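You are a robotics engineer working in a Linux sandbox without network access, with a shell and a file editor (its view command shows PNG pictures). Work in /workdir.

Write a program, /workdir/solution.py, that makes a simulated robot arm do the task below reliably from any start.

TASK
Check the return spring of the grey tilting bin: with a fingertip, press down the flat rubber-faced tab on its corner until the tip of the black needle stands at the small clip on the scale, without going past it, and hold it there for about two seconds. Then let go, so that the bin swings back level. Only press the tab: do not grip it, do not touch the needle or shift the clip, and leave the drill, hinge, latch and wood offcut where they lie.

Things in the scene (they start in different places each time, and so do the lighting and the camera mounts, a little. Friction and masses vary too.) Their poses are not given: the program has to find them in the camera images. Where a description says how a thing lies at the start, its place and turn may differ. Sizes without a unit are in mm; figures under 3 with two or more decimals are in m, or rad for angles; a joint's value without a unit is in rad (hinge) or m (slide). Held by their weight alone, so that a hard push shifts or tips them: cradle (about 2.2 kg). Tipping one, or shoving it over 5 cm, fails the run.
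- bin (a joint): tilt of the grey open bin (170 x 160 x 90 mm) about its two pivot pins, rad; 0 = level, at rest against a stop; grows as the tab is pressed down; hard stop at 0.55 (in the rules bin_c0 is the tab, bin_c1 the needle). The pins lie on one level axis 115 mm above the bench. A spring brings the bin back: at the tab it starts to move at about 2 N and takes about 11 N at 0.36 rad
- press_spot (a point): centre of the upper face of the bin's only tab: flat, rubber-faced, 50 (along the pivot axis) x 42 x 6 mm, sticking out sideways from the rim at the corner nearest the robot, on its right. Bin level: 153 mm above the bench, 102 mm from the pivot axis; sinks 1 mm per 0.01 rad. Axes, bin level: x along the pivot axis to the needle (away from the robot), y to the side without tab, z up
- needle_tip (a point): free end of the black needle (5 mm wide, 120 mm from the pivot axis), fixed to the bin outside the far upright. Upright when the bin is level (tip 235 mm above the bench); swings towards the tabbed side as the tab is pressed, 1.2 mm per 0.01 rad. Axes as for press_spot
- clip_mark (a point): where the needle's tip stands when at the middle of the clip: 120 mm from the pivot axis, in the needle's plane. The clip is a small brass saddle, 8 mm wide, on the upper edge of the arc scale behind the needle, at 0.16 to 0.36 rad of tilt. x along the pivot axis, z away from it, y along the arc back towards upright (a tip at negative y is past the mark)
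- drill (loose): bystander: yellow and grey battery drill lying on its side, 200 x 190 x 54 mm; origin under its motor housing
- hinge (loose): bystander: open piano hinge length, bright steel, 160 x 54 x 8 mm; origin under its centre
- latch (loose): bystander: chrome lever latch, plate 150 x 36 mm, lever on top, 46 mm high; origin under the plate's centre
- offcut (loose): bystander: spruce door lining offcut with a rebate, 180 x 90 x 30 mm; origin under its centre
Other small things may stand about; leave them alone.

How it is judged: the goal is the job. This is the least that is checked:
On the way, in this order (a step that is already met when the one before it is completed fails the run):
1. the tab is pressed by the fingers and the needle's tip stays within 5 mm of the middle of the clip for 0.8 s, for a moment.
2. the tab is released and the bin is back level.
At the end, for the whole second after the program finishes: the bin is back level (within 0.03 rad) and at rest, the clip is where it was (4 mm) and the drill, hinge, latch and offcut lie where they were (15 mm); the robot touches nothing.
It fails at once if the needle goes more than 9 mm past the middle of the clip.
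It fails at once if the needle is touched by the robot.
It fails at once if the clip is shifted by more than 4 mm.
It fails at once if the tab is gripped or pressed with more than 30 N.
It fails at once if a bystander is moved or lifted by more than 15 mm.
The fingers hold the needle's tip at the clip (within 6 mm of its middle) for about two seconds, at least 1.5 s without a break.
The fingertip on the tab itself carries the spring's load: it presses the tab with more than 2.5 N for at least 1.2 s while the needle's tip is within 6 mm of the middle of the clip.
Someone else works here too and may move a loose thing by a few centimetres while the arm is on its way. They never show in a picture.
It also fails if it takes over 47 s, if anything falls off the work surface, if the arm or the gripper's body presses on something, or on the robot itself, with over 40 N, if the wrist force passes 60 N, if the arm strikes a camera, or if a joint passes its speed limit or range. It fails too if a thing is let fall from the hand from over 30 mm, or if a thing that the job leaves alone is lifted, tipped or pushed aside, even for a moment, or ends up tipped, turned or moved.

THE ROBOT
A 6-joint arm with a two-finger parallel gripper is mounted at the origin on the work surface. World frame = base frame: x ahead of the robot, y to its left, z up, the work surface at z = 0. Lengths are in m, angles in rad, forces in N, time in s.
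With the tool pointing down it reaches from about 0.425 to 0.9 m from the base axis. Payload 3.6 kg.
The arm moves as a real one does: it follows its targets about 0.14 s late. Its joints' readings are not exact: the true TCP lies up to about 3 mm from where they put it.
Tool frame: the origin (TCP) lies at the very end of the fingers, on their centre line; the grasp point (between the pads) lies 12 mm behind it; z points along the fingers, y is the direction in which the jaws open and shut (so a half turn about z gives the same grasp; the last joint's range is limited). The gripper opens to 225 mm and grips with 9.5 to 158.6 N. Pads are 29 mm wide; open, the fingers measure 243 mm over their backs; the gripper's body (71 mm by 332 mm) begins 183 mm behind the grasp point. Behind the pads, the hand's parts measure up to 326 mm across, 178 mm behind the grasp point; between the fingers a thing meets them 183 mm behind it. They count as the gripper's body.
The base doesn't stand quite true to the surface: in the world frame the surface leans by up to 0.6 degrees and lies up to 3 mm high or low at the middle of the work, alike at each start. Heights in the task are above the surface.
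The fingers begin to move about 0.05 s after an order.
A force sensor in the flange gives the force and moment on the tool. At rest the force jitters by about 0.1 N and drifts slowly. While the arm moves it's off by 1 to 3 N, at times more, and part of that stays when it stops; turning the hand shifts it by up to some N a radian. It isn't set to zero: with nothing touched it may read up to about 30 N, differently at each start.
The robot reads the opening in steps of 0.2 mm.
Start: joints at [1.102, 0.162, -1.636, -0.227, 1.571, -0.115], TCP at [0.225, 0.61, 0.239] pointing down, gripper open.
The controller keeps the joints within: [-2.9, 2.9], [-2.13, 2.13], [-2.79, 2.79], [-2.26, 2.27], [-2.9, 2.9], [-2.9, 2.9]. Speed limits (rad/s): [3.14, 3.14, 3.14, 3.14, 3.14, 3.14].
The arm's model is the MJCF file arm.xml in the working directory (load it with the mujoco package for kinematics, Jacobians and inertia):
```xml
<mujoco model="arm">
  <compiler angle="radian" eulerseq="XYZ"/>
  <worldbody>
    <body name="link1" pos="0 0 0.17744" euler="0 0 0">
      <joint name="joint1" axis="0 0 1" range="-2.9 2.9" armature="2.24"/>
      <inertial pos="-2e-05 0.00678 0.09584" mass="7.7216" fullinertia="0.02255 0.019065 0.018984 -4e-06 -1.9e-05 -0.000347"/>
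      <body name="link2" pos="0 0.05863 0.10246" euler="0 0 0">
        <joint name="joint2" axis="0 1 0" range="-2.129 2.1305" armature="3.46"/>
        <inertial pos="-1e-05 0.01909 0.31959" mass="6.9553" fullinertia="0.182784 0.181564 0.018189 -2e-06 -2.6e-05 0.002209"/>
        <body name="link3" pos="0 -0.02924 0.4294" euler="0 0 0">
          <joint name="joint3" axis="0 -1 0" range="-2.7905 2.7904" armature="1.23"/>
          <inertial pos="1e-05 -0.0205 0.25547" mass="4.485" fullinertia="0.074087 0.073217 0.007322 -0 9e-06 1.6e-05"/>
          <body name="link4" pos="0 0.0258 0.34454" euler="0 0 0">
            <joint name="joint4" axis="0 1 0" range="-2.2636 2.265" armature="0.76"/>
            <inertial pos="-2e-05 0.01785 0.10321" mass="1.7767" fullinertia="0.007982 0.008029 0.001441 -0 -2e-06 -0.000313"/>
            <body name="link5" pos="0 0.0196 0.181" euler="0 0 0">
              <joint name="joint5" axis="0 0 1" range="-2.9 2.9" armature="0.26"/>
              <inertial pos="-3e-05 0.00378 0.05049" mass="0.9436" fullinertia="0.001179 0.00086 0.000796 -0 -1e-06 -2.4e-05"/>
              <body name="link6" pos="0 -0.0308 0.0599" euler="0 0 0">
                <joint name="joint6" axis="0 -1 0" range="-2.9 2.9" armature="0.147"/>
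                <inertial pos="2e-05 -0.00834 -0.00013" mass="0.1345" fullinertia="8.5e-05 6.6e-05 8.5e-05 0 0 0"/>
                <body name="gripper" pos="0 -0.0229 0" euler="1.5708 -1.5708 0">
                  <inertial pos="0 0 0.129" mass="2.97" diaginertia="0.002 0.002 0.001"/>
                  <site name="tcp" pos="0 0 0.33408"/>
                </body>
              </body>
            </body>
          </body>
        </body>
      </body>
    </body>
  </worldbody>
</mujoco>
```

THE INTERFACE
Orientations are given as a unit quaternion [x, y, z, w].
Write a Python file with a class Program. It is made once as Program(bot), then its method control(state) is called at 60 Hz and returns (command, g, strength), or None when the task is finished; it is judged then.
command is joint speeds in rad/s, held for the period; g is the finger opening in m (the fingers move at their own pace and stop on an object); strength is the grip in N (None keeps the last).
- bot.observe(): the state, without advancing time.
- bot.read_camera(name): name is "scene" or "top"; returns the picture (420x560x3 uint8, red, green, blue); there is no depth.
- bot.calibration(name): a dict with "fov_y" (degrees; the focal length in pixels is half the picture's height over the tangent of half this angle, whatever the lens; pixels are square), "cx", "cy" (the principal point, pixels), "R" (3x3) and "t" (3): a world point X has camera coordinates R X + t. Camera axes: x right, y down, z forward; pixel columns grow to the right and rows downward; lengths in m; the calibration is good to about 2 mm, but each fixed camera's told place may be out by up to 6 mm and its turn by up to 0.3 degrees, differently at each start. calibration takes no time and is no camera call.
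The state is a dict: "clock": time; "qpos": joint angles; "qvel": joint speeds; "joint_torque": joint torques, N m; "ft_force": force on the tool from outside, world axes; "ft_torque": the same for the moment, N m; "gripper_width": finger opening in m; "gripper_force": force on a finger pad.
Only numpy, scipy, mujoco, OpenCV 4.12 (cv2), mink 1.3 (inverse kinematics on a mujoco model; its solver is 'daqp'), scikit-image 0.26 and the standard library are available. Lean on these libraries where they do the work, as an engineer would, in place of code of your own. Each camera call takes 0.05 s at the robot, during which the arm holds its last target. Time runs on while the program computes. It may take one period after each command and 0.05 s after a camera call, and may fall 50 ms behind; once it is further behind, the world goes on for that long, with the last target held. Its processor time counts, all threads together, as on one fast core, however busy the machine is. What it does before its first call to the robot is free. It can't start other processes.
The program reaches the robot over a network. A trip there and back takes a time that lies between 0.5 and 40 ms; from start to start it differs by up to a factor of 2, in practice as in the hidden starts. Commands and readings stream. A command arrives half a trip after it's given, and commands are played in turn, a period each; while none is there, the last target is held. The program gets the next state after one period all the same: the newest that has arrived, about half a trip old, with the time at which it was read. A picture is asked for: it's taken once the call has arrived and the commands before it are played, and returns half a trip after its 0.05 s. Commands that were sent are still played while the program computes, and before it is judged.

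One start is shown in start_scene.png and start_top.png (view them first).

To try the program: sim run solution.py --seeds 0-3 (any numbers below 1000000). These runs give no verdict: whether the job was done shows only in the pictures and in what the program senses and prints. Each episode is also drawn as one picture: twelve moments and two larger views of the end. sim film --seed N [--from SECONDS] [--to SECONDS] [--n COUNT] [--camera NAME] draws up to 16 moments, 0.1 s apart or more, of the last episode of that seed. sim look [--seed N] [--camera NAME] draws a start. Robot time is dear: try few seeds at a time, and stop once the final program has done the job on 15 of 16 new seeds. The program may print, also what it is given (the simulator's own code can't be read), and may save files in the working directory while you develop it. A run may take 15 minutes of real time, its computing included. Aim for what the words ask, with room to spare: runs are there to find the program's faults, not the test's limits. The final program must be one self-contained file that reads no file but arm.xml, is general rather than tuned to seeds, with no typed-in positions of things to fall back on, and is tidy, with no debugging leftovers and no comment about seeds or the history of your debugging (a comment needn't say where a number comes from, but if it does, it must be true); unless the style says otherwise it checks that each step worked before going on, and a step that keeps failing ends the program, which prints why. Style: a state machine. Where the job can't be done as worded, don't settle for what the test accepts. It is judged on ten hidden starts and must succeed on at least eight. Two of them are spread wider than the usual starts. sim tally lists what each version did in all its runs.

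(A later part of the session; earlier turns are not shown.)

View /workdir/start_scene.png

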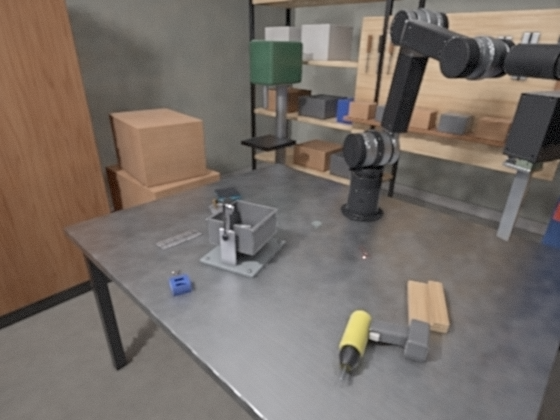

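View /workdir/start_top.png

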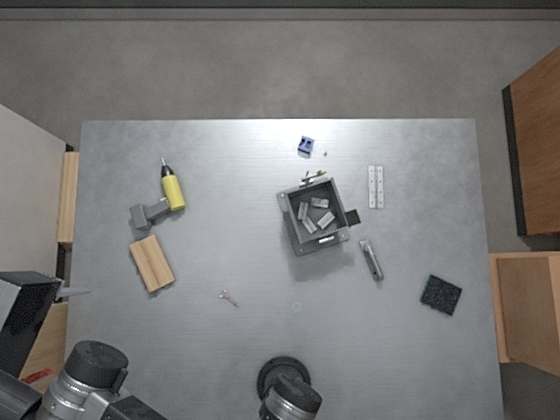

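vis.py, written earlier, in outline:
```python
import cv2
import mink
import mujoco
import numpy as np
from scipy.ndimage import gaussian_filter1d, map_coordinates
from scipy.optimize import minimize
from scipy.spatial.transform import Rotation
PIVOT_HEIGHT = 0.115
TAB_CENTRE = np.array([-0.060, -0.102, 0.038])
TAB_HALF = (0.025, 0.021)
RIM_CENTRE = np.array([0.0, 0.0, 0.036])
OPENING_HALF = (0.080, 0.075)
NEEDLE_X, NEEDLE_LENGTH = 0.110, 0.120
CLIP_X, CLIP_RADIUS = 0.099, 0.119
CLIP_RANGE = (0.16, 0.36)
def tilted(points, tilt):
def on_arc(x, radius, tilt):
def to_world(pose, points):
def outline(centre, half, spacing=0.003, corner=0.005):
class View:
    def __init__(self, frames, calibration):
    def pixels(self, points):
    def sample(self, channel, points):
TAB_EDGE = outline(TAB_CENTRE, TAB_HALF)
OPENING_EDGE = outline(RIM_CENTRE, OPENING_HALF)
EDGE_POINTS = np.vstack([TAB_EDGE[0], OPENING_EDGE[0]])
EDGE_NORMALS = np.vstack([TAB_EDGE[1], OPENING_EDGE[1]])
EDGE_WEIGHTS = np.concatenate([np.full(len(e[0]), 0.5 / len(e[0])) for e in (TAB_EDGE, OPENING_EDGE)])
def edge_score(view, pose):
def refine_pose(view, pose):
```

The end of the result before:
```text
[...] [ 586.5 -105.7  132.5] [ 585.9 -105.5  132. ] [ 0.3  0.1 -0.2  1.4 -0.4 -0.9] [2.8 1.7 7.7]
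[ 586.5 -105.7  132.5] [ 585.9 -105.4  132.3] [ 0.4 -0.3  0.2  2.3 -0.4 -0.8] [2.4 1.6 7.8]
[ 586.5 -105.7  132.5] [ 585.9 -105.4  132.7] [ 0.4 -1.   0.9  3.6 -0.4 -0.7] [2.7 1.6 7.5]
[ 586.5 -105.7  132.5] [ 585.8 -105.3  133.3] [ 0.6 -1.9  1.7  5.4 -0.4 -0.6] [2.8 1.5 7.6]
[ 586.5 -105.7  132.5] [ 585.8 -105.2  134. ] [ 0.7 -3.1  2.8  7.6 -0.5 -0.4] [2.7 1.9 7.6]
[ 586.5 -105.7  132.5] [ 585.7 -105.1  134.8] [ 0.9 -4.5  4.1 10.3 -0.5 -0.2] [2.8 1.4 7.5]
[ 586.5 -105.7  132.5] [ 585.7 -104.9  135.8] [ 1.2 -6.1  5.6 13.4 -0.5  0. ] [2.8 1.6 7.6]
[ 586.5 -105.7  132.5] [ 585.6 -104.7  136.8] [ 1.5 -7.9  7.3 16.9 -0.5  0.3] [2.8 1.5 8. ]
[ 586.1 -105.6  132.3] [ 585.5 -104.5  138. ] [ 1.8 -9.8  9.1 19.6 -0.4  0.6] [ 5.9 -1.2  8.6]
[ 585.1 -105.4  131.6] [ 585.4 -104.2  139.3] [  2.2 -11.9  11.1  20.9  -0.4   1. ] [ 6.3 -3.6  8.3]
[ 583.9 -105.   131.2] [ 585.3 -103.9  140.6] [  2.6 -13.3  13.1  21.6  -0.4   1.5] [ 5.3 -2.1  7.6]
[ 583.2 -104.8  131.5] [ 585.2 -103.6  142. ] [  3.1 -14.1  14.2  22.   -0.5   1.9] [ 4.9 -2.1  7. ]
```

```bash
cd /workdir; cat > t4.py <<'E'
from vis import *
import pickle,glob,sys
R=[]
for f in sorted(glob.glob('data/e*.pk')):
    log,pics,cal,p,clip=pickle.load(open(f,'rb'))
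    for n,c in (('top',[.07,0,.05]),('scene',[.06,0,-.03])):
        x,y=View(pics[0][1][n],cal[n]).pixels(to_world(p,np.array(c))).astype(int);h=25 if n=='top' else 37
        I=[np.mean(pics[k][1][n],0)[y-h:y+h,x-h:x+h,::-1] for k in(0,1,4,5)]
        I+=[128+3*(I[1]-I[0]),128+3*(I[3]-I[1])]
        R.append(np.hstack([cv2.resize(np.clip(i,0,255).astype('uint8'),(300,300),interpolation=cv2.INTER_CUBIC) for i in I]))
cv2.imwrite('z.png',np.vstack(R))
E
python t4.py
```

View /workdir/z.png

```bash
cd /workdir; sim tally
```

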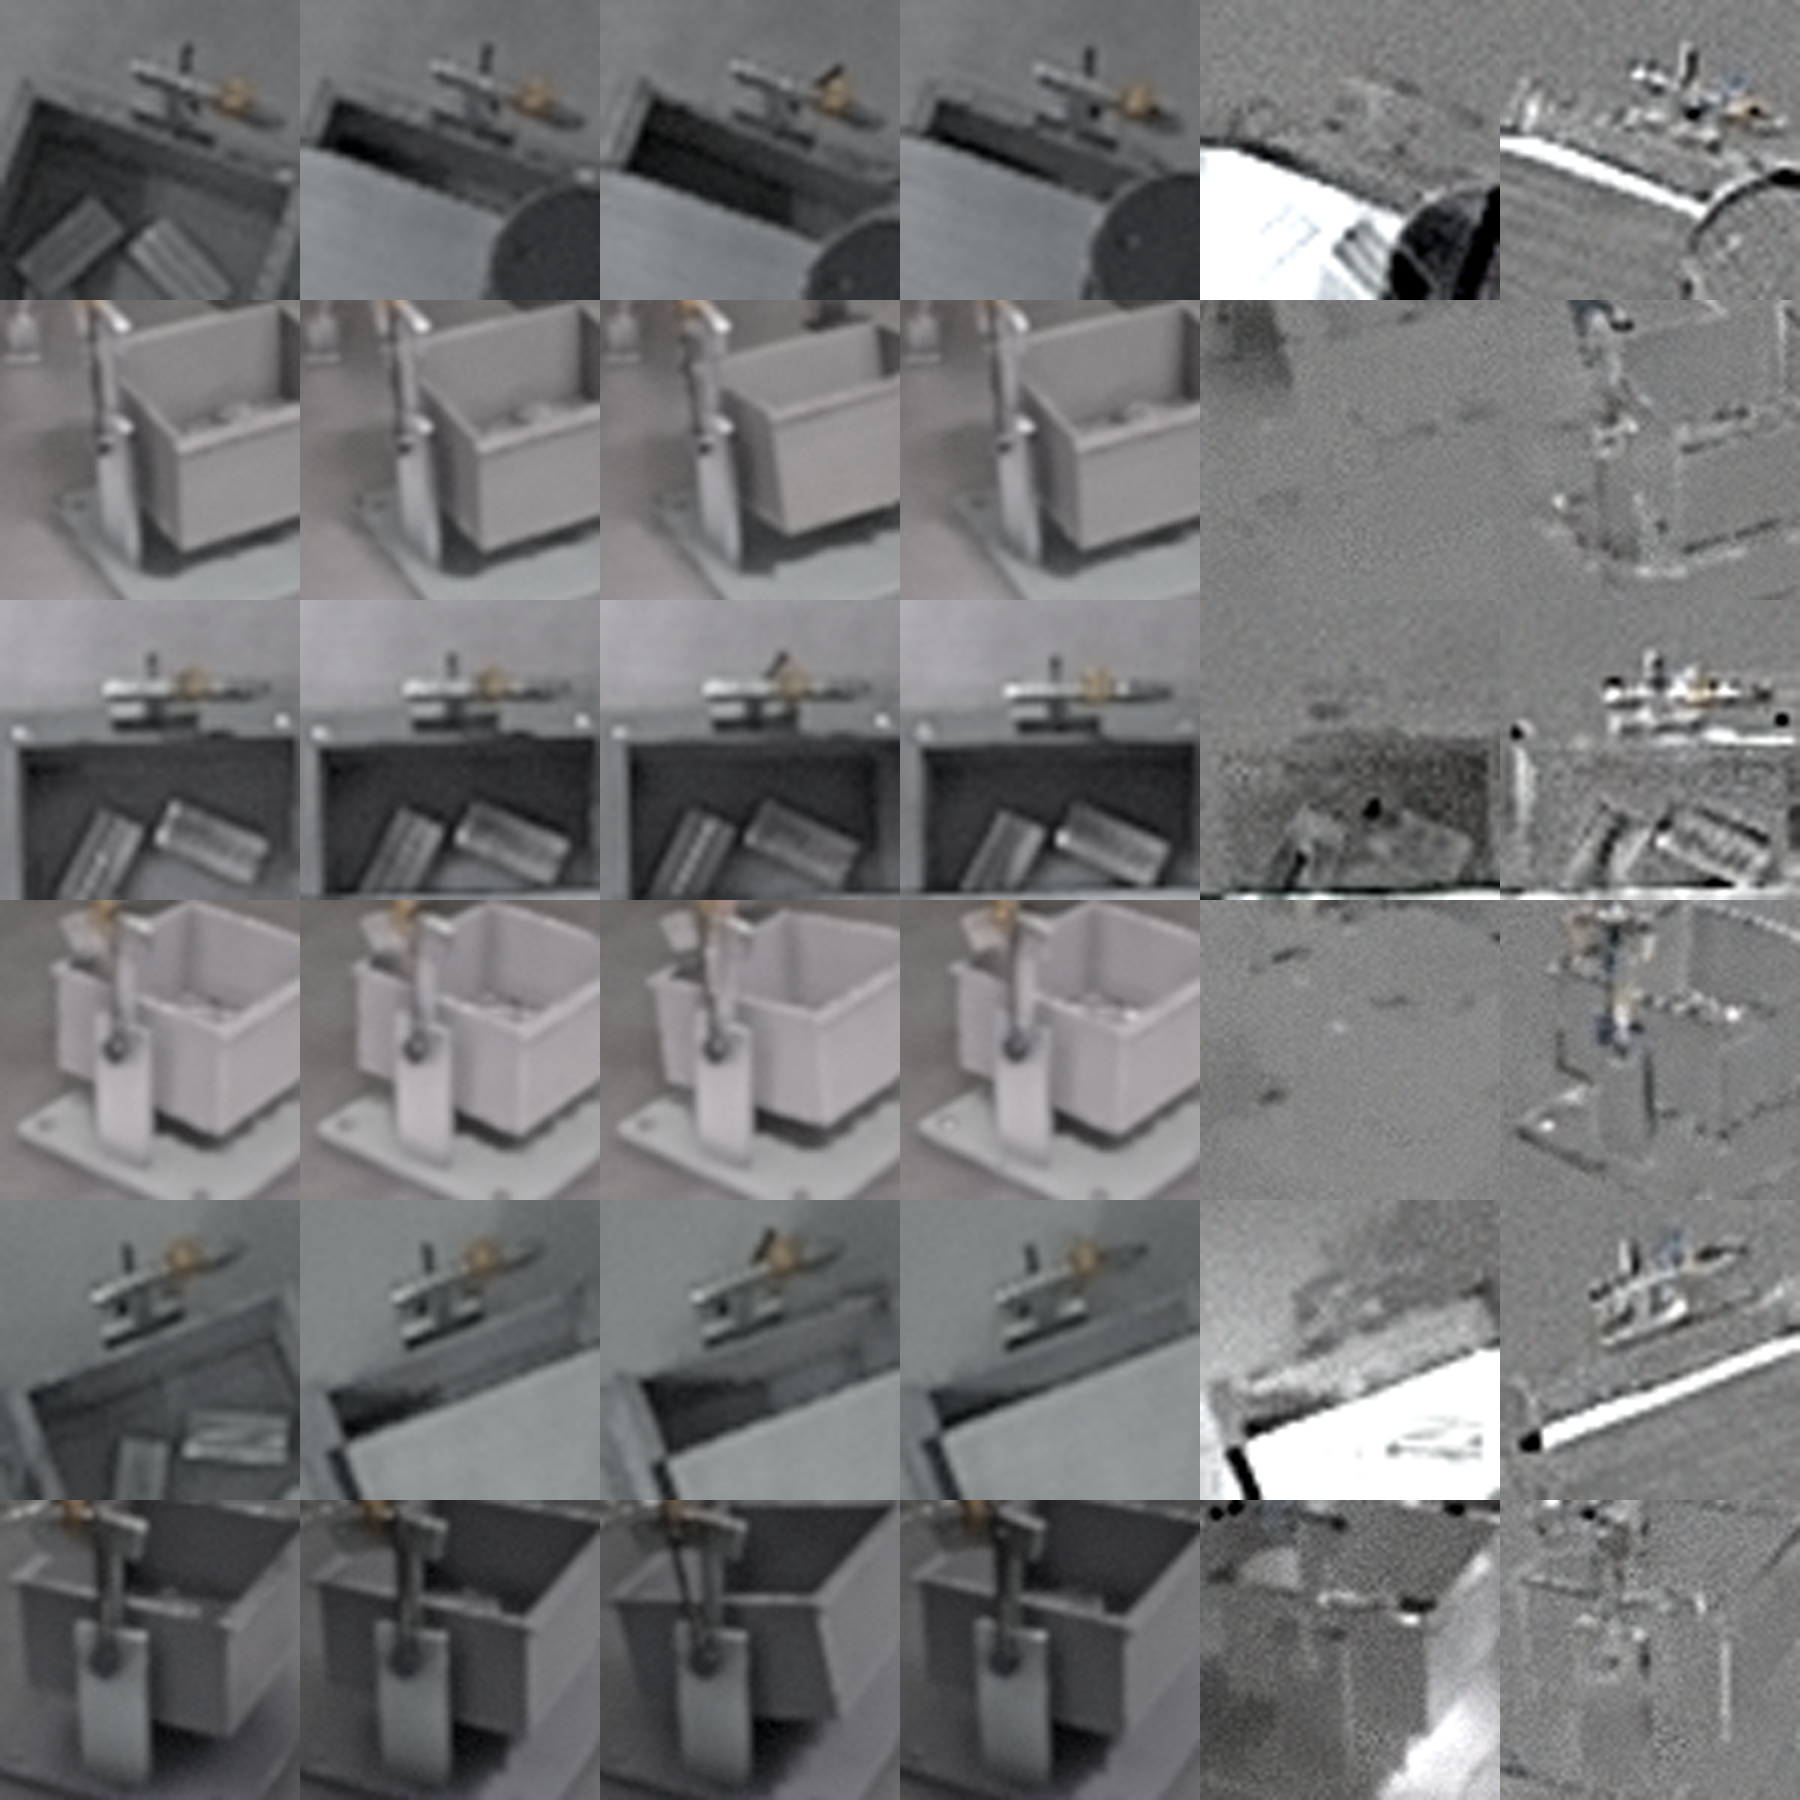

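```text
version 1, cap.py: 4 runs, on seeds 0-3; peak wrist force 0 N, highest fall 0 mm, largest shift of a thing to be left alone 0 mm
version 2, e1.py: 3 runs, on seeds 1-3; peak wrist force 10 N, highest fall 0 mm, largest shift of a thing to be left alone 2 mm
The program as it stands hasn't run.
```

```bash
cd /workdir; cat > t5.py <<'E'
import pickle,glob,numpy as np
np.set_printoptions(linewidth=200,suppress=True)
f=sorted(glob.glob('data/e*.pk'))[0]
log,pics,cal,p,clip=pickle.load(open(f,'rb'))
q=np.array([l[1]['qpos'] for l in log]);T=np.array([l[2] for l in log]);tau=np.array([l[1]['joint_torque'] for l in log]);c=np.array([l[1]['clock'] for l in log])
for d in range(6,14):
    s=slice(70,230);print(d,(np.std((np.roll(T,d,0)-q)[s],0)*1e3).round(2))
i0=[l[0] for l in log].index('up')
for i in range(i0-3,i0+130,3):print(i-i0,round(c[i],3),((T[i]-T[i0])*1e3).round(1)[:4],((q[i]-q[i0])*1e3).round(1)[:4],((T[i-9]-q[i])*1e3).round(1),(tau[i]-tau[i0]).round(1))
print()
for i in range(1,50,3):print(i,round(c[i],3),((T[i]-T[1])*1e3).round(1)[:4],((T[max(1,i-9)]-q[i])*1e3).round(1),(tau[i]-tau[0]).round(1))
E
python t5.py
```

```text
6 [17.82  4.77  5.69  4.93  1.52  4.31]
7 [12.05  3.25  4.48  3.33  1.25  3.1 ]
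8 [6.36 1.75 3.52 1.89 0.99 1.92]
9 [1.76 0.45 3.02 0.82 0.75 0.88]
10 [5.71 1.4  3.16 1.22 0.57 0.93]
11 [11.34  2.87  3.83  2.27  0.49  1.99]
12 [17.04  4.37  4.79  3.31  0.56  3.17]
13 [22.76  5.86  5.89  4.27  0.75  4.36]
-3 14.05 [-0.  0. -0. -0.] [ 0.  0. -0.  0.] [ 0.3  0.4 -0.5  0.2 -0.6 -0.1] [ 0. -0. -0. -0. -0. -0.]
0 14.508 [0. 0. 0. 0.] [0. 0. 0. 0.] [ 0.3  0.4 -0.5  0.2 -0.6 -0.1] [0. 0. 0. 0. 0. 0.]
3 14.558 [ 0.  -0.   0.   0.1] [ 0. -0. -0.  0.] [ 0.3  0.4 -0.5  0.2 -0.6 -0.1] [ 0. -0. -0.  0.  0.  0.]
6 14.608 [ 0.  -0.2  0.2  0.4] [-0. -0. -0.  0.] [ 0.3  0.4 -0.5  0.2 -0.6 -0.1] [ 0.1 -0.1  0.  -0.   0.  -0. ]
9 14.658 [ 0.1 -0.5  0.7  1.1] [ 0.  0. -0.  0.] [ 0.3  0.4 -0.5  0.2 -0.6 -0.1] [ 0.  -0.7  0.3  0.2 -0.   0. ]
12 14.708 [ 0.1 -1.   1.4  2.4] [ 0.  0. -0.  0.] [ 0.3  0.3 -0.5  0.3 -0.6 -0.1] [ 0.2 -2.1  1.2  0.8 -0.  -0.1]
15 14.758 [ 0.3 -1.8  2.4  4.2] [ 0. -0. -0.  0.] [ 0.3  0.2 -0.3  0.6 -0.6 -0.1] [ 0.5 -4.8  2.7  1.9  0.   0. ]
18 14.808 [ 0.4 -2.8  3.8  6.7] [-0. -0. -0.  0.] [ 0.4 -0.1  0.1  1.3 -0.6 -0. ] [ 0.9 -8.9  5.3  3.7 -0.   0.1]
21 14.858 [ 0.6 -4.1  5.6  9.7] [-0.  0. -0. -0.] [ 0.4 -0.7  0.9  2.6 -0.6  0. ] [  1.6 -14.7   8.8   6.5  -0.    0.1]
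24 14.908 [ 0.9 -5.6  7.7 13.4] [ 0.  0. -0.  0.] [ 0.5 -1.4  1.9  4.4 -0.6  0.2] [  2.5 -22.1  13.7  10.1   0.1   0.1]
27 14.958 [ 1.2 -7.4 10.2 17.7] [-0. -0. -0.  0.] [ 0.7 -2.5  3.3  6.8 -0.6  0.3] [  3.5 -31.1  19.7  14.4  -0.    0.2]
30 15.008 [ 1.6 -9.3 13.  22.4] [ 0.  -0.   0.   1.2] [ 0.9 -3.7  5.   8.7 -0.7  0.5] [  5.  -41.6  26.8  15.8   0.    0.3]
33 15.058 [  2.1 -11.4  16.1  27.6] [0.  0.  0.2 4.5] [ 1.2 -5.3  7.   9.1 -0.7  0.8] [  6.7 -53.4  31.5  14.7   0.    0.4]
36 15.108 [  2.7 -13.6  19.5  33.2] [ 0.  -0.4  1.7  9.1] [ 1.5 -6.7  8.   8.8 -0.7  1.1] [  8.8 -55.2  31.6  14.3   0.    0.5]
39 15.158 [  3.3 -15.8  23.   39. ] [ 0.  -1.6  4.2 13.8] [ 1.9 -7.3  8.4  8.8 -0.7  1.5] [ 11.1 -54.1  31.2  14.4  -0.    0.8]
42 15.208 [  4.  -18.1  26.7  45. ] [ 0.  -3.4  7.1 19. ] [ 2.4 -7.7  8.6  8.8 -0.7  2. ] [ 13.9 -54.1  31.6  14.3  -0.    0.9]
45 15.258 [  4.8 -20.3  30.4  51. ] [ 0.  -5.3 10.2 24.6] [ 3.  -7.9  8.8  8.8 -0.7  2.6] [ 17.  -54.2  32.3  13.9  -0.    1.2]
48 15.308 [  5.6 -22.4  34.1  56.9] [ 0.  -7.4 13.4 30.5] [ 3.6 -8.   9.1  8.7 -0.7  3.2] [ 20.3 -54.2  33.   13.5  -0.    1.5]
51 15.358 [  6.4 -24.5  37.8  62.6] [ 0.  -9.6 16.9 36.5] [ 4.3 -8.1  9.3  8.6 -0.7  3.9] [ 23.9 -54.4  33.6  13.3  -0.    1.8]
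54 15.408 [  7.3 -26.4  41.3  68.1] [  0.  -11.7  20.3  42.6] [ 5.1 -8.2  9.5  8.6 -0.7  4.7] [ 27.6 -54.5  34.2  12.9   0.    2.1]
57 15.458 [  8.1 -28.1  44.6  73.2] [  0.4 -13.8  23.9  48.5] [ 5.5 -8.3  9.7  8.6 -0.7  5.5] [ 25.1 -54.6  34.3  13.    0.1   2.4]
60 15.508 [  8.9 -29.7  47.7  77.9] [  1.1 -15.8  27.4  54.2] [ 5.7 -8.4  9.8  8.6 -0.7  6.3] [ 25.8 -56.5  35.6  13.2   0.    3. ]
63 15.558 [  9.7 -31.   50.4  82. ] [  2.1 -18.2  31.7  60.8] [ 5.5 -7.8  9.1  7.5 -0.6  7.2] [ 26.3 -56.2  36.1  12.5  -0.1   3.8]
66 15.608 [ 10.3 -32.2  52.8  85.6] [  3.5 -21.   36.2  67.7] [ 4.9 -6.7  7.9  5.7 -0.5  6.8] [ 26.9 -55.4  37.3  11.3  -0.1   3.9]
69 15.658 [ 10.9 -33.2  54.9  88.7] [  4.9 -23.8  40.4  74. ] [ 4.3 -5.5  6.8  4.1 -0.1  5.2] [ 27.  -55.4  39.   10.2   0.2   3.8]
72 15.708 [ 11.4 -33.9  56.5  91.1] [  6.4 -26.3  44.3  79.1] [ 3.6 -4.3  5.6  3.1  0.   4.2] [ 26.9 -55.4  38.8  10.3   0.1   3.8]
75 15.758 [ 11.8 -34.5  57.7  93. ] [  7.8 -28.6  47.9  83.1] [ 2.8 -3.3  4.4  2.7  0.   3.4] [ 26.3 -55.2  38.3  10.6   0.1   3.8]
78 15.808 [ 12.  -34.9  58.6  94.3] [  9.1 -30.4  51.   86.4] [ 2.1 -2.4  3.3  2.4 -0.   2.8] [ 26.2 -55.1  38.1  10.7   0.1   3.8]
81 15.858 [ 12.2 -35.2  59.2  95.1] [ 10.1 -31.9  53.5  89.1] [ 1.6 -1.7  2.5  2.2 -0.   2.2] [ 26.2 -55.2  38.1  10.7   0.2   3.8]
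84 15.908 [ 12.3 -35.3  59.5  95.5] [ 11.  -33.   55.4  91.3] [ 1.1 -1.2  1.8  1.9 -0.   1.8] [ 26.2 -55.3  38.2  10.7   0.1   3.7]
87 15.958 [ 12.3 -35.3  59.5  95.6] [ 11.6 -33.8  56.8  92.8] [ 0.8 -0.8  1.3  1.6 -0.   1.5] [ 26.2 -55.7  38.3  10.8   0.1   3.8]
90 16.008 [ 12.3 -35.3  59.6  95.6] [ 12.  -34.3  57.8  93.7] [ 0.5 -0.5  0.9  1.5 -0.   1.1] [ 26.3 -56.3  38.2  11.1   0.1   3.7]
93 16.058 [ 12.3 -35.7  60.2  96.7] [ 12.3 -34.7  58.4  94.4] [ 0.3 -0.3  0.6  1.3 -0.   0.9] [ 26.2 -56.4  38.3  11.    0.1   3.7]
96 16.108 [ 12.3 -37.2  62.6 100.5] [ 12.5 -34.9  58.8  94.9] [ 0.1 -0.1  0.3  0.9 -0.   0.7] [ 26.2 -56.9  38.7  11.    0.1   3.7]
99 16.158 [ 12.3 -40.1  67.3 108.2] [ 12.6 -35.2  59.3  95.8] [ 0.   0.3 -0.3  0.  -0.   0.6] [ 26.3 -58.   39.5  11.2   0.1   3.8]
102 16.208 [ 12.3 -44.4  74.6 119.7] [ 12.6 -36.1  60.8  98.3] [-0.   0.8 -1.1 -1.5 -0.   0.4] [ 26.4 -59.2  40.5  11.5   0.1   3.8]
105 16.258 [ 12.3 -49.8  84.  134.6] [ 12.6 -38.   63.8 103.4] [-0.   1.1 -1.7 -2.7 -0.   0.4] [ 26.4 -59.9  41.4  11.7   0.    3.8]
108 16.308 [ 12.3 -55.8  95.1 151.6] [ 12.6 -41.   68.9 111.6] [-0.   1.3 -2.1 -3.2 -0.   0.3] [ 26.4 -60.1  41.9  11.8   0.1   3.8]
111 16.358 [ 12.3 -61.9 106.9 169.5] [ 12.6 -45.3  76.1 123. ] [-0.   1.2 -2.1 -3.  -0.   0.2] [ 26.3 -59.6  42.1  12.    0.1   3.7]
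114 16.408 [ 12.3 -67.5 118.5 186.7] [ 12.6 -50.4  85.3 137.1] [-0.   0.9 -1.8 -2.3 -0.   0.2] [ 26.3 -58.6  41.9  12.    0.1   3.8]
117 16.458 [ 12.3 -72.3 128.9 202. ] [ 12.6 -56.1  95.8 152.9] [-0.   0.6 -1.3 -1.1 -0.   0.2] [ 26.4 -57.3  41.4  11.9   0.    3.8]
120 16.508 [ 12.3 -76.  137.4 214.2] [ 12.6 -61.7 106.9 169.2] [-0.   0.2 -0.6  0.4 -0.   0.2] [ 26.4 -56.1  40.8  11.8   0.1   3.7]
123 16.558 [ 12.3 -78.6 143.5 222.8] [ 12.7 -67.1 117.7 185. ] [-0.  -0.1  0.2  1.9 -0.   0.2] [ 26.3 -54.9  40.1  11.6   0.1   3.7]
126 16.608 [ 12.3 -80.  146.9 227.6] [ 12.6 -71.7 127.5 199. ] [-0.  -0.3  0.9  3.1 -0.   0.2] [ 26.3 -53.8  39.3  11.4   0.1   3.8]
129 16.658 [ 12.3 -80.5 148.1 229.3] [ 12.6 -75.3 135.5 210.5] [-0.  -0.4  1.4  3.9 -0.   0.2] [ 26.3 -53.   38.7  11.2   0.1   3.8]

1 0.808 [0. 0. 0. 0.] [ 0.  0.  0.  0. -0.  0.] [-0.  -4.4  2.7  0.   0.  -0. ]
4 0.858 [-0.  -0.2  1.1  1.3] [ 0. -0.  0.  0. -0.  0.] [-0.1 -4.4  2.7  0.1 -0.   0. ]
7 0.908 [-0.  -1.1  5.2  6.3] [ 0.  0.  0.  0. -0.  0.] [-0.  -5.2  3.8  0.5 -0.  -0. ]
10 0.958 [-0.  -2.9 13.7 16.6] [ 0.  0.  0.  0. -0.  0.] [-0.  -9.2 11.2  3.7  0.  -0. ]
13 1.008 [-0.  -5.6 27.1 32.7] [ 0.  -0.2  0.   0.3  0.   0. ] [ -0.  -18.9  16.3   7.6   0.   -0. ]
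16 1.058 [-0.  -8.8 45.4 54.2] [ 0.  -1.  -0.9 -1.   0.   0. ] [ -0.1 -27.4  17.8   7.5  -0.   -0. ]
19 1.108 [ -0.  -12.1  68.   80.1] [ 0.  -1.4 -1.7 -2.6  0.   0. ] [ -0.1 -26.9  19.1   7.4   0.    0. ]
22 1.158 [ -0.  -15.3  93.8 109. ] [ 0.  -1.5 -2.3 -3.1 -0.   0. ] [ -0.  -24.8  18.6   7.7   0.1  -0. ]
25 1.208 [ -0.  -17.8 121.5 139.2] [ 0.  -1.7 -2.1 -2.3  0.   0. ] [ -0.  -23.5  18.4   8.1  -0.    0. ]
28 1.258 [ -0.  -19.5 149.3 168.9] [ 0.  -1.9 -1.4 -0.9 -0.  -0. ] [ -0.  -22.2  18.1   8.2  -0.    0. ]
31 1.308 [ -0.  -20.5 175.6 196.2] [ 0.  -2.1 -0.2  1.   0.   0. ] [  0.  -20.8  17.2   8.1  -0.    0. ]
34 1.358 [ -0.  -20.9 198.6 219.5] [ 0.  -2.2  1.2  3.  -0.   0. ] [ -0.  -19.3  15.9   8.   -0.   -0. ]
37 1.408 [ -0.  -20.9 216.8 237.6] [ 0.  -2.1  2.8  5.   0.   0. ] [ -0.  -17.8  14.4   7.8   0.   -0. ]
40 1.458 [ -0.  -20.7 229.3 250. ] [ 0.  -1.8  4.3  6.8  0.   0. ] [ -0.1 -16.8  12.8   7.6   0.    0. ]
43 1.508 [ -0.  -20.5 236.2 256.8] [ 0.  -1.4  5.5  8.2 -0.   0. ] [ -0.1 -16.1  11.3   7.2  -0.    0.1]
46 1.558 [ -0.  -20.5 238.7 259.1] [ 0.  -1.1  6.3  9.  -0.   0. ] [ -0.  -15.9  10.1   6.9   0.    0. ]
49 1.608 [ -0.  -20.5 238.8 259.3] [ 0.  -0.8  6.4  8.8 -0.   0. ] [ -0.  -16.3   9.8   6.7  -0.    0. ]
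```

```bash
cd /workdir; cat > exp2.py <<'E'
class Program(Program):
    def run(s):
        s.arm.target.update(s.st['qpos']);s.pose=np.array([.56,0.03,0.]);s.clip=0
        p0,R0=s.arm.tool_pose(s.st['qpos']);s.pose=np.array([.42,.42,.8])
        R=Rotation.from_euler('z',.8)*Rotation.from_euler('x',np.pi-.06)
        P=lambda t,h=0.02:to_world(s.pose,tilted(TAB_CENTRE,t)+[0,-.009,h])
        s.tag='go';yield from s.move(P(0),R,1.5)
        def down():
            s.tag='dn'
            for i in range(1,61):yield s.arm.step_to(P(.3*smooth(i/60)),R)
            yield from s.wait(.8)
        def up(t0,T=1.):
            n=int(T*60)
            for i in range(1,n+1):yield s.arm.step_to(P(t0*(1-smooth(i/n))),R)
            yield from s.wait(.3)
        yield from down();s.tag='A'
        for i in range(150):yield s.arm.step_to(P(.3-.05*i/150),R)
        yield from up(.25)
        yield from down();s.tag='B'
        for i in range(90):yield s.arm.step_to(P(.29),R)
        yield from up(.29,2.5)
        yield from down();s.tag='C'
        q=s.arm.target.q.copy();s.arm.step_to(P(.29),R);d=np.sign(s.arm.target.q-q)*.004;s.arm.target.update(q+d)
        yield d*60
        yield from s.wait(1.5)
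E
cat vis.py arm.py exp.py exp2.py > e2.py; mkdir -p old; mv data/e*.pk old; sim run e2.py --seeds 3; cat > t6.py <<'E'
from vis import *
import pickle,glob,sys
exec(open('arm.py').read())
arm=Arm();np.set_printoptions(linewidth=200,suppress=True)
log=pickle.load(open(sorted(glob.glob('data/e*.pk'))[-1],'rb'))[0]
q=np.array([l[1]['qpos'] for l in log]);T=np.array([l[2] for l in log]);tau=np.array([l[1]['joint_torque'] for l in log]);tags=[l[0] for l in log]
for t in 'ABC':
    i0=tags.index(t)-1;print(t)
    for i in range(i0,min(i0+tags.count(t),i0+200),6):print(i-i0,((q[i]-q[i0])*1e3).round(1)[:4],((T[i-9]-q[i])*1e3).round(1),(tau[i]-tau[i0]).round(1)[:4],((arm.tool_pose(q[i])[0]-arm.tool_pose(T[i-9])[0])*1e3).round(1))
E
python t6.py
```

```text
seed 3: ran (17.82 s)
  peaks (forces smoothed over 0.04 s; joint_speed as a share of its limit): {'wrist_N': 3.63, 'joint_speed': 0.24}
seed 3 drawn, picture: /workdir/pics/film_8_3.png
1 run
A
0 [0. 0. 0. 0.] [-0.   0.4 -0.4  0.3  0.   0. ] [0. 0. 0. 0.] [0.4 0.2 0.5]
6 [ 0.  0. -0. -0.] [-0.   0.4 -0.4  0.4  0.   0. ] [ 0.  -0.4  0.2  0.1] [0.4 0.2 0.5]
12 [-0.  0. -0. -0.] [-0.   0.2 -0.3  0.6  0.   0. ] [ 0.1 -2.5  1.4  1.2] [0.4 0.2 0.4]
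18 [ 0.  0. -0. -0.] [ 0.  -0.1  0.2  1.3  0.   0. ] [ 0.2 -5.4  3.3  2.8] [0.4 0.2 0.2]
24 [ 0.  0. -0. -0.] [ 0.  -0.4  0.6  2.1  0.   0.1] [ 0.4 -9.1  5.7  5. ] [ 0.4  0.2 -0. ]
30 [ 0.  0. -0. -0.] [ 0.1 -0.7  1.   2.8  0.   0.1] [  0.6 -13.6   8.7   7.6] [ 0.4  0.2 -0.2]
36 [ 0.  0. -0. -0.] [ 0.1 -1.1  1.4  3.6  0.   0.1] [  0.8 -19.   12.3  10.7] [ 0.4  0.2 -0.4]
42 [ 0.  0. -0. -0.] [ 0.1 -1.4  1.8  4.3  0.   0.1] [  1.1 -25.1  16.3  14.2] [ 0.4  0.1 -0.7]
48 [ 0.   0.  -0.   2.2] [ 0.1 -1.7  2.2  2.9  0.   0.2] [  1.4 -32.1  21.   13. ] [-0.3 -0.2 -1.4]
54 [ 0.  -0.  -0.   3.9] [ 0.2 -2.   2.6  1.8  0.   0.2] [  1.8 -40.   26.2  13.1] [-0.9 -0.6 -2.1]
60 [ 0.   0.  -0.   5.3] [ 0.2 -2.4  3.1  1.2  0.   0.2] [  2.3 -48.7  31.9  13.1] [-1.4 -0.8 -2.6]
66 [-0.  -0.   0.4  6.6] [ 0.2 -2.7  3.   0.7  0.   0.2] [  2.8 -58.1  33.5  12.8] [-1.6 -0.9 -2.9]
72 [ 0.  -0.9  2.3  7.4] [ 0.2 -2.1  1.6  0.6 -0.   0.3] [  3.3 -54.5  32.6  13.2] [-0.8 -0.6 -1.8]
78 [-0.  -2.3  3.7  8.2] [ 0.3 -1.1  0.7  0.5  0.   0.3] [  3.9 -54.3  32.6  13.2] [-0.2 -0.3 -0.8]
84 [-0.  -3.3  4.6  9.1] [ 0.3 -0.4  0.2  0.4  0.   0.3] [  4.6 -54.3  32.8  13.2] [ 0.1 -0.1 -0.2]
90 [ 0.  -4.   5.2  9.9] [ 0.3  0.  -0.1  0.3 -0.   0.4] [  5.4 -54.4  32.9  13.1] [ 0.3 -0.1  0.1]
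96 [ 0.  -4.5  5.8 10.7] [ 0.4  0.2 -0.2  0.3 -0.   0.4] [  6.1 -54.4  32.9  13.2] [ 0.3 -0.1  0.3]
102 [ 0.  -4.9  6.3 11.5] [ 0.4  0.3 -0.3  0.2 -0.   0.4] [  6.9 -54.4  32.9  13.1] [ 0.4 -0.   0.4]
108 [-0.  -5.3  6.8 12.2] [ 0.4  0.4 -0.4  0.2  0.   0.5] [  7.8 -54.4  32.9  13.1] [ 0.4 -0.   0.5]
114 [-0.  -5.6  7.2 13. ] [ 0.5  0.4 -0.4  0.2 -0.   0.5] [  8.8 -54.4  32.9  13.2] [ 0.5 -0.1  0.5]
120 [ 0.  -6.   7.6 13.7] [ 0.5  0.4 -0.4  0.2 -0.   0.5] [  9.9 -54.4  32.9  13.1] [ 0.5 -0.1  0.5]
126 [ 0.  -6.3  8.1 14.5] [ 0.5  0.4 -0.4  0.2 -0.   0.6] [ 10.9 -54.4  32.9  13.1] [ 0.5 -0.1  0.5]
132 [ 0.  -6.6  8.5 15.2] [ 0.6  0.4 -0.4  0.2 -0.   0.6] [ 12.1 -54.4  33.   13.2] [ 0.5 -0.1  0.5]
138 [-0.  -6.9  8.9 15.9] [ 0.6  0.4 -0.4  0.2 -0.   0.6] [ 13.4 -54.4  33.   13.1] [ 0.5 -0.1  0.5]
144 [ 0.  -7.2  9.3 16.7] [ 0.7  0.4 -0.4  0.2 -0.   0.7] [ 14.7 -54.4  33.   13.1] [ 0.5 -0.1  0.5]
150 [-0.  -7.6  9.7 17.4] [ 0.7  0.4 -0.4  0.2 -0.   0.7] [ 16.  -54.3  33.   13.1] [ 0.5 -0.2  0.5]
156 [-0.  -7.9 10.1 18.1] [ 0.7  0.4 -0.4  0.2 -0.   0.8] [ 17.5 -54.3  33.   13.1] [ 0.6 -0.2  0.5]
162 [-0.  -8.3 10.6 19.1] [ 0.8  0.5 -0.6 -0.1 -0.   0.8] [ 19.3 -55.   33.4  13.2] [ 0.5 -0.2  0.6]
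168 [ 0.  -9.7 12.5 22.5] [ 0.9  0.9 -1.1 -1.2 -0.   0.9] [ 22.8 -55.6  34.   13.4] [ 0.5 -0.3  0.8]
174 [  0.  -12.9  16.8  30.2] [ 1.4  1.1 -1.4 -1.8 -0.   1.4] [ 29.  -55.7  34.4  13.5] [ 0.6 -0.5  0.9]
180 [  1.2 -18.1  23.8  42.3] [ 1.1  1.2 -1.6 -1.9 -0.   2.3] [ 26.4 -55.3  34.4  13.6] [ 0.6 -0.4  1. ]
186 [  3.2 -24.6  32.6  57.4] [ 0.6  1.1 -1.4 -1.5 -0.1  2.7] [ 26.4 -54.5  34.4  13.6] [ 0.5 -0.1  1. ]
192 [  5.6 -31.3  41.9  73.4] [ 0.3  0.9 -1.1 -0.8 -0.1  1.4] [ 26.2 -53.6  34.2  13.6] [0.4 0.1 0.9]
198 [  8.  -37.3  50.3  87.8] [ 0.1  0.6 -0.7  0.  -0.1  1. ] [ 26.1 -52.7  34.   13.4] [0.4 0.2 0.7]
B
0 [0. 0. 0. 0.] [ 0.   0.4 -0.4  0.3  0.7 -0. ] [0. 0. 0. 0.] [ 0.5 -0.1  0.5]
6 [ 0.  0. -0.  0.] [ 0.   0.4 -0.4  0.3  0.7 -0. ] [ 0.5 -8.7  4.8  3.2] [ 0.5 -0.1  0.5]
12 [ 0.  0. -0.  0.] [ 0.1 -1.3  1.7  4.   0.7  0.1] [  0.8 -13.2   8.3   6.8] [ 0.5 -0.1 -0.6]
18 [ 0.  0. -0.  0.] [ 0.1 -1.3  1.7  4.   0.7  0.1] [  0.9 -16.8  11.1   9.5] [ 0.5 -0.1 -0.6]
24 [-0.  0. -0.  0.] [ 0.1 -1.3  1.7  4.   0.7  0.1] [  1.2 -20.8  13.8  11.8] [ 0.5 -0.1 -0.6]
30 [-0.  0. -0.  0.] [ 0.1 -1.3  1.7  4.   0.7  0.1] [  1.5 -24.9  16.6  14.3] [ 0.5 -0.1 -0.6]
36 [ 0.   0.  -0.   1.5] [ 0.1 -1.3  1.7  2.5  0.7  0.1] [  1.7 -29.   19.3  13.2] [ 0.  -0.4 -1. ]
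42 [-0.   0.  -0.   2.4] [ 0.1 -1.3  1.7  1.6  0.7  0.1] [  1.9 -33.2  22.1  13.3] [-0.3 -0.5 -1.2]
48 [ 0.   0.  -0.   2.9] [ 0.1 -1.3  1.7  1.1 -0.1  0.1] [  2.1 -37.4  24.8  13.3] [-0.6 -0.3 -1.3]
54 [-0.   0.  -0.   3.2] [ 0.1 -1.3  1.7  0.8 -0.1  0.1] [  2.4 -41.5  27.6  13.3] [-0.7 -0.4 -1.4]
60 [-0.   0.  -0.   3.4] [ 0.1 -1.3  1.7  0.6 -0.1  0.1] [  2.5 -45.7  30.4  13.3] [-0.8 -0.4 -1.4]
66 [ 0.   0.  -0.   3.5] [ 0.1 -1.3  1.7  0.5 -0.1  0.1] [  2.9 -49.8  33.1  13.3] [-0.8 -0.5 -1.5]
72 [ 0.   0.  -0.   3.6] [ 0.1 -1.3  1.7  0.4 -0.1  0.1] [  3.1 -54.   35.9  13.3] [-0.8 -0.5 -1.5]
78 [-0.  -0.   1.1  3.7] [ 0.1 -1.3  0.5  0.3 -0.1  0.1] [  3.3 -58.2  32.5  13.1] [-0.3 -0.2 -0.9]
84 [ 0.  -0.5  1.6  3.7] [ 0.1 -0.8  0.1  0.3 -0.1  0.1] [  3.6 -54.3  32.8  13.1] [-0.  -0.1 -0.4]
90 [-0.  -1.2  1.9  3.7] [ 0.1 -0.1 -0.2  0.3 -0.1  0.1] [  3.8 -54.3  32.7  13.1] [0.2 0.1 0.1]
96 [-0.  -1.5  2.   3.7] [ 0.1  0.2 -0.3  0.3 -0.1  0.1] [  4.  -54.4  32.8  13.1] [0.3 0.1 0.3]
102 [ 0.  -1.6  2.   3.8] [ 0.1  0.3 -0.4  0.3 -0.1  0.1] [  4.3 -54.5  32.9  13.3] [0.3 0.1 0.4]
108 [-0.  -1.8  2.2  3.7] [ 0.1  0.4 -0.4  0.5 -0.1  0.1] [  4.7 -54.7  32.9  14.1] [0.5 0.2 0.6]
114 [-0.  -2.2  2.7  4.9] [ 0.2  0.5 -0.5  0.1 -0.1  0.1] [  5.2 -54.7  33.1  13.3] [0.4 0.1 0.6]
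120 [ 0.  -2.8  3.5  6.6] [ 0.2  0.5 -0.6 -0.2 -0.1  0.2] [  5.9 -54.8  33.1  13.4] [0.3 0.1 0.5]
126 [-0.  -3.9  4.9  9. ] [ 0.3  0.5 -0.6 -0.3 -0.1  0.3] [  7.  -54.8  33.2  13.4] [0.4 0.  0.6]
132 [ 0.  -5.3  6.8 12.3] [ 0.5  0.6 -0.7 -0.3 -0.1  0.4] [  8.7 -54.8  33.3  13.5] [ 0.4 -0.   0.6]
138 [-0.  -7.2  9.3 16.7] [ 0.7  0.6 -0.7 -0.4 -0.1  0.6] [ 11.  -54.7  33.4  13.5] [ 0.5 -0.1  0.7]
144 [-0.  -9.5 12.3 21.9] [ 1.   0.6 -0.8 -0.4 -0.1  0.9] [ 14.1 -54.6  33.5  13.5] [ 0.6 -0.2  0.7]
150 [  0.  -12.1  15.7  28. ] [ 1.3  0.7 -0.8 -0.5 -0.1  1.3] [ 18.4 -54.6  33.6  13.5] [ 0.7 -0.4  0.7]
156 [  0.  -15.   19.6  34.8] [ 1.8  0.7 -0.8 -0.5 -0.1  1.8] [ 24.  -54.4  33.7  13.5] [ 0.8 -0.6  0.7]
162 [  0.2 -18.1  23.7  42.1] [ 2.2  0.7 -0.8 -0.5 -0.1  2.4] [ 26.1 -54.4  33.8  13.6] [ 1.  -0.8  0.7]
168 [  1.5 -21.4  28.1  49.7] [ 1.7  0.7 -0.8 -0.4 -0.2  3.1] [ 26.  -54.1  33.9  13.6] [ 0.8 -0.5  0.7]
174 [  3.  -24.6  32.6  57.5] [ 1.   0.6 -0.8 -0.4 -0.2  3.7] [ 25.9 -54.   34.   13.5] [ 0.6 -0.2  0.7]
180 [  4.4 -27.9  37.   65.2] [ 0.5  0.6 -0.8 -0.3 -0.2  1.9] [ 25.9 -53.8  34.1  13.5] [0.4 0.  0.7]
186 [  5.7 -30.9  41.3  72.6] [ 0.2  0.6 -0.7 -0.3 -0.2  1.2] [ 25.9 -53.7  34.2  13.5] [0.3 0.2 0.6]
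192 [  6.9 -33.8  45.4  79.6] [ 0.   0.5 -0.7 -0.2 -0.2  0.7] [ 25.9 -53.6  34.3  13.5] [0.3 0.2 0.6]
198 [  7.9 -36.5  49.1  86.1] [-0.1  0.5 -0.6 -0.1 -0.2  0.5] [ 25.9 -53.4  34.3  13.5] [0.3 0.3 0.6]
C
0 [0. 0. 0. 0.] [ 0.   0.4 -0.4  0.3 -0.1 -0. ] [0. 0. 0. 0.] [0.3 0.2 0.5]
6 [-0.  0.  0.  0.] [ 0.   0.3 -0.4  0.3 -0.1 -0. ] [ 16.7 -21.6   9.3   3.5] [0.3 0.2 0.5]
12 [-0.  0. -0.  0.] [ 4.  -3.6  3.6  4.3 -3.1  4. ] [ 23.4 -32.6  16.    7.3] [-0.2 -1.2 -2.9]
18 [ 0.  0. -0.  0.] [ 4.  -3.7  3.6  4.3 -1.5  4. ] [ 27.8 -41.5  21.3  10.2] [ 0.1 -1.7 -2.9]
24 [ 1.  0. -0. -0.] [ 3.  -3.6  3.6  4.3 -0.9  4. ] [ 26.  -51.3  26.6  12.8] [-0.1 -1.5 -2.9]
30 [ 2.1 -0.1 -0.   0.4] [ 1.9 -3.5  3.6  3.9 -0.6  4. ] [ 26.1 -56.4  31.9  13.5] [-0.5 -1.2 -2.9]
36 [ 3.  -1.4  0.2  2.2] [ 1.  -2.3  3.4  2.1 -0.4  2.3] [ 25.8 -55.5  34.1  12.9] [-1.  -1.  -2.6]
42 [ 3.5 -2.5  1.8  2.7] [ 0.5 -1.1  1.7  1.6 -0.2  1.5] [ 25.9 -54.2  32.6  13.4] [-0.4 -0.4 -1.2]
48 [ 3.8 -3.3  2.8  3.2] [ 0.2 -0.4  0.8  1.1 -0.1  0.9] [ 25.8 -54.3  32.7  13.3] [-0.  -0.1 -0.4]
54 [ 4.  -3.7  3.3  3.5] [ 0.   0.   0.3  0.8 -0.1  0.6] [ 25.9 -54.4  32.8  13.3] [0.1 0.1 0. ]
60 [ 4.  -3.8  3.6  3.7] [-0.   0.2 -0.   0.6 -0.   0.4] [ 25.9 -54.4  32.9  13.3] [0.2 0.1 0.3]
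66 [ 4.1 -3.9  3.8  3.8] [-0.   0.3 -0.2  0.4 -0.   0.3] [ 25.9 -54.5  32.9  13.3] [0.3 0.2 0.4]
72 [ 4.1 -4.   3.9  3.9] [-0.   0.3 -0.3  0.4 -0.   0.2] [ 25.9 -54.5  32.9  13.2] [0.3 0.2 0.4]
78 [ 4.1 -4.   3.9  4. ] [-0.   0.3 -0.3  0.3 -0.   0.1] [ 25.9 -54.5  32.9  13.3] [0.3 0.2 0.5]
84 [ 4.1 -4.   4.   4. ] [-0.   0.3 -0.4  0.3 -0.   0.1] [ 25.9 -54.5  32.9  13.3] [0.3 0.2 0.5]
90 [ 4.1 -4.   4.   4. ] [-0.1  0.4 -0.4  0.3 -0.   0. ] [ 25.9 -54.5  32.9  13.3] [0.3 0.2 0.5]
```

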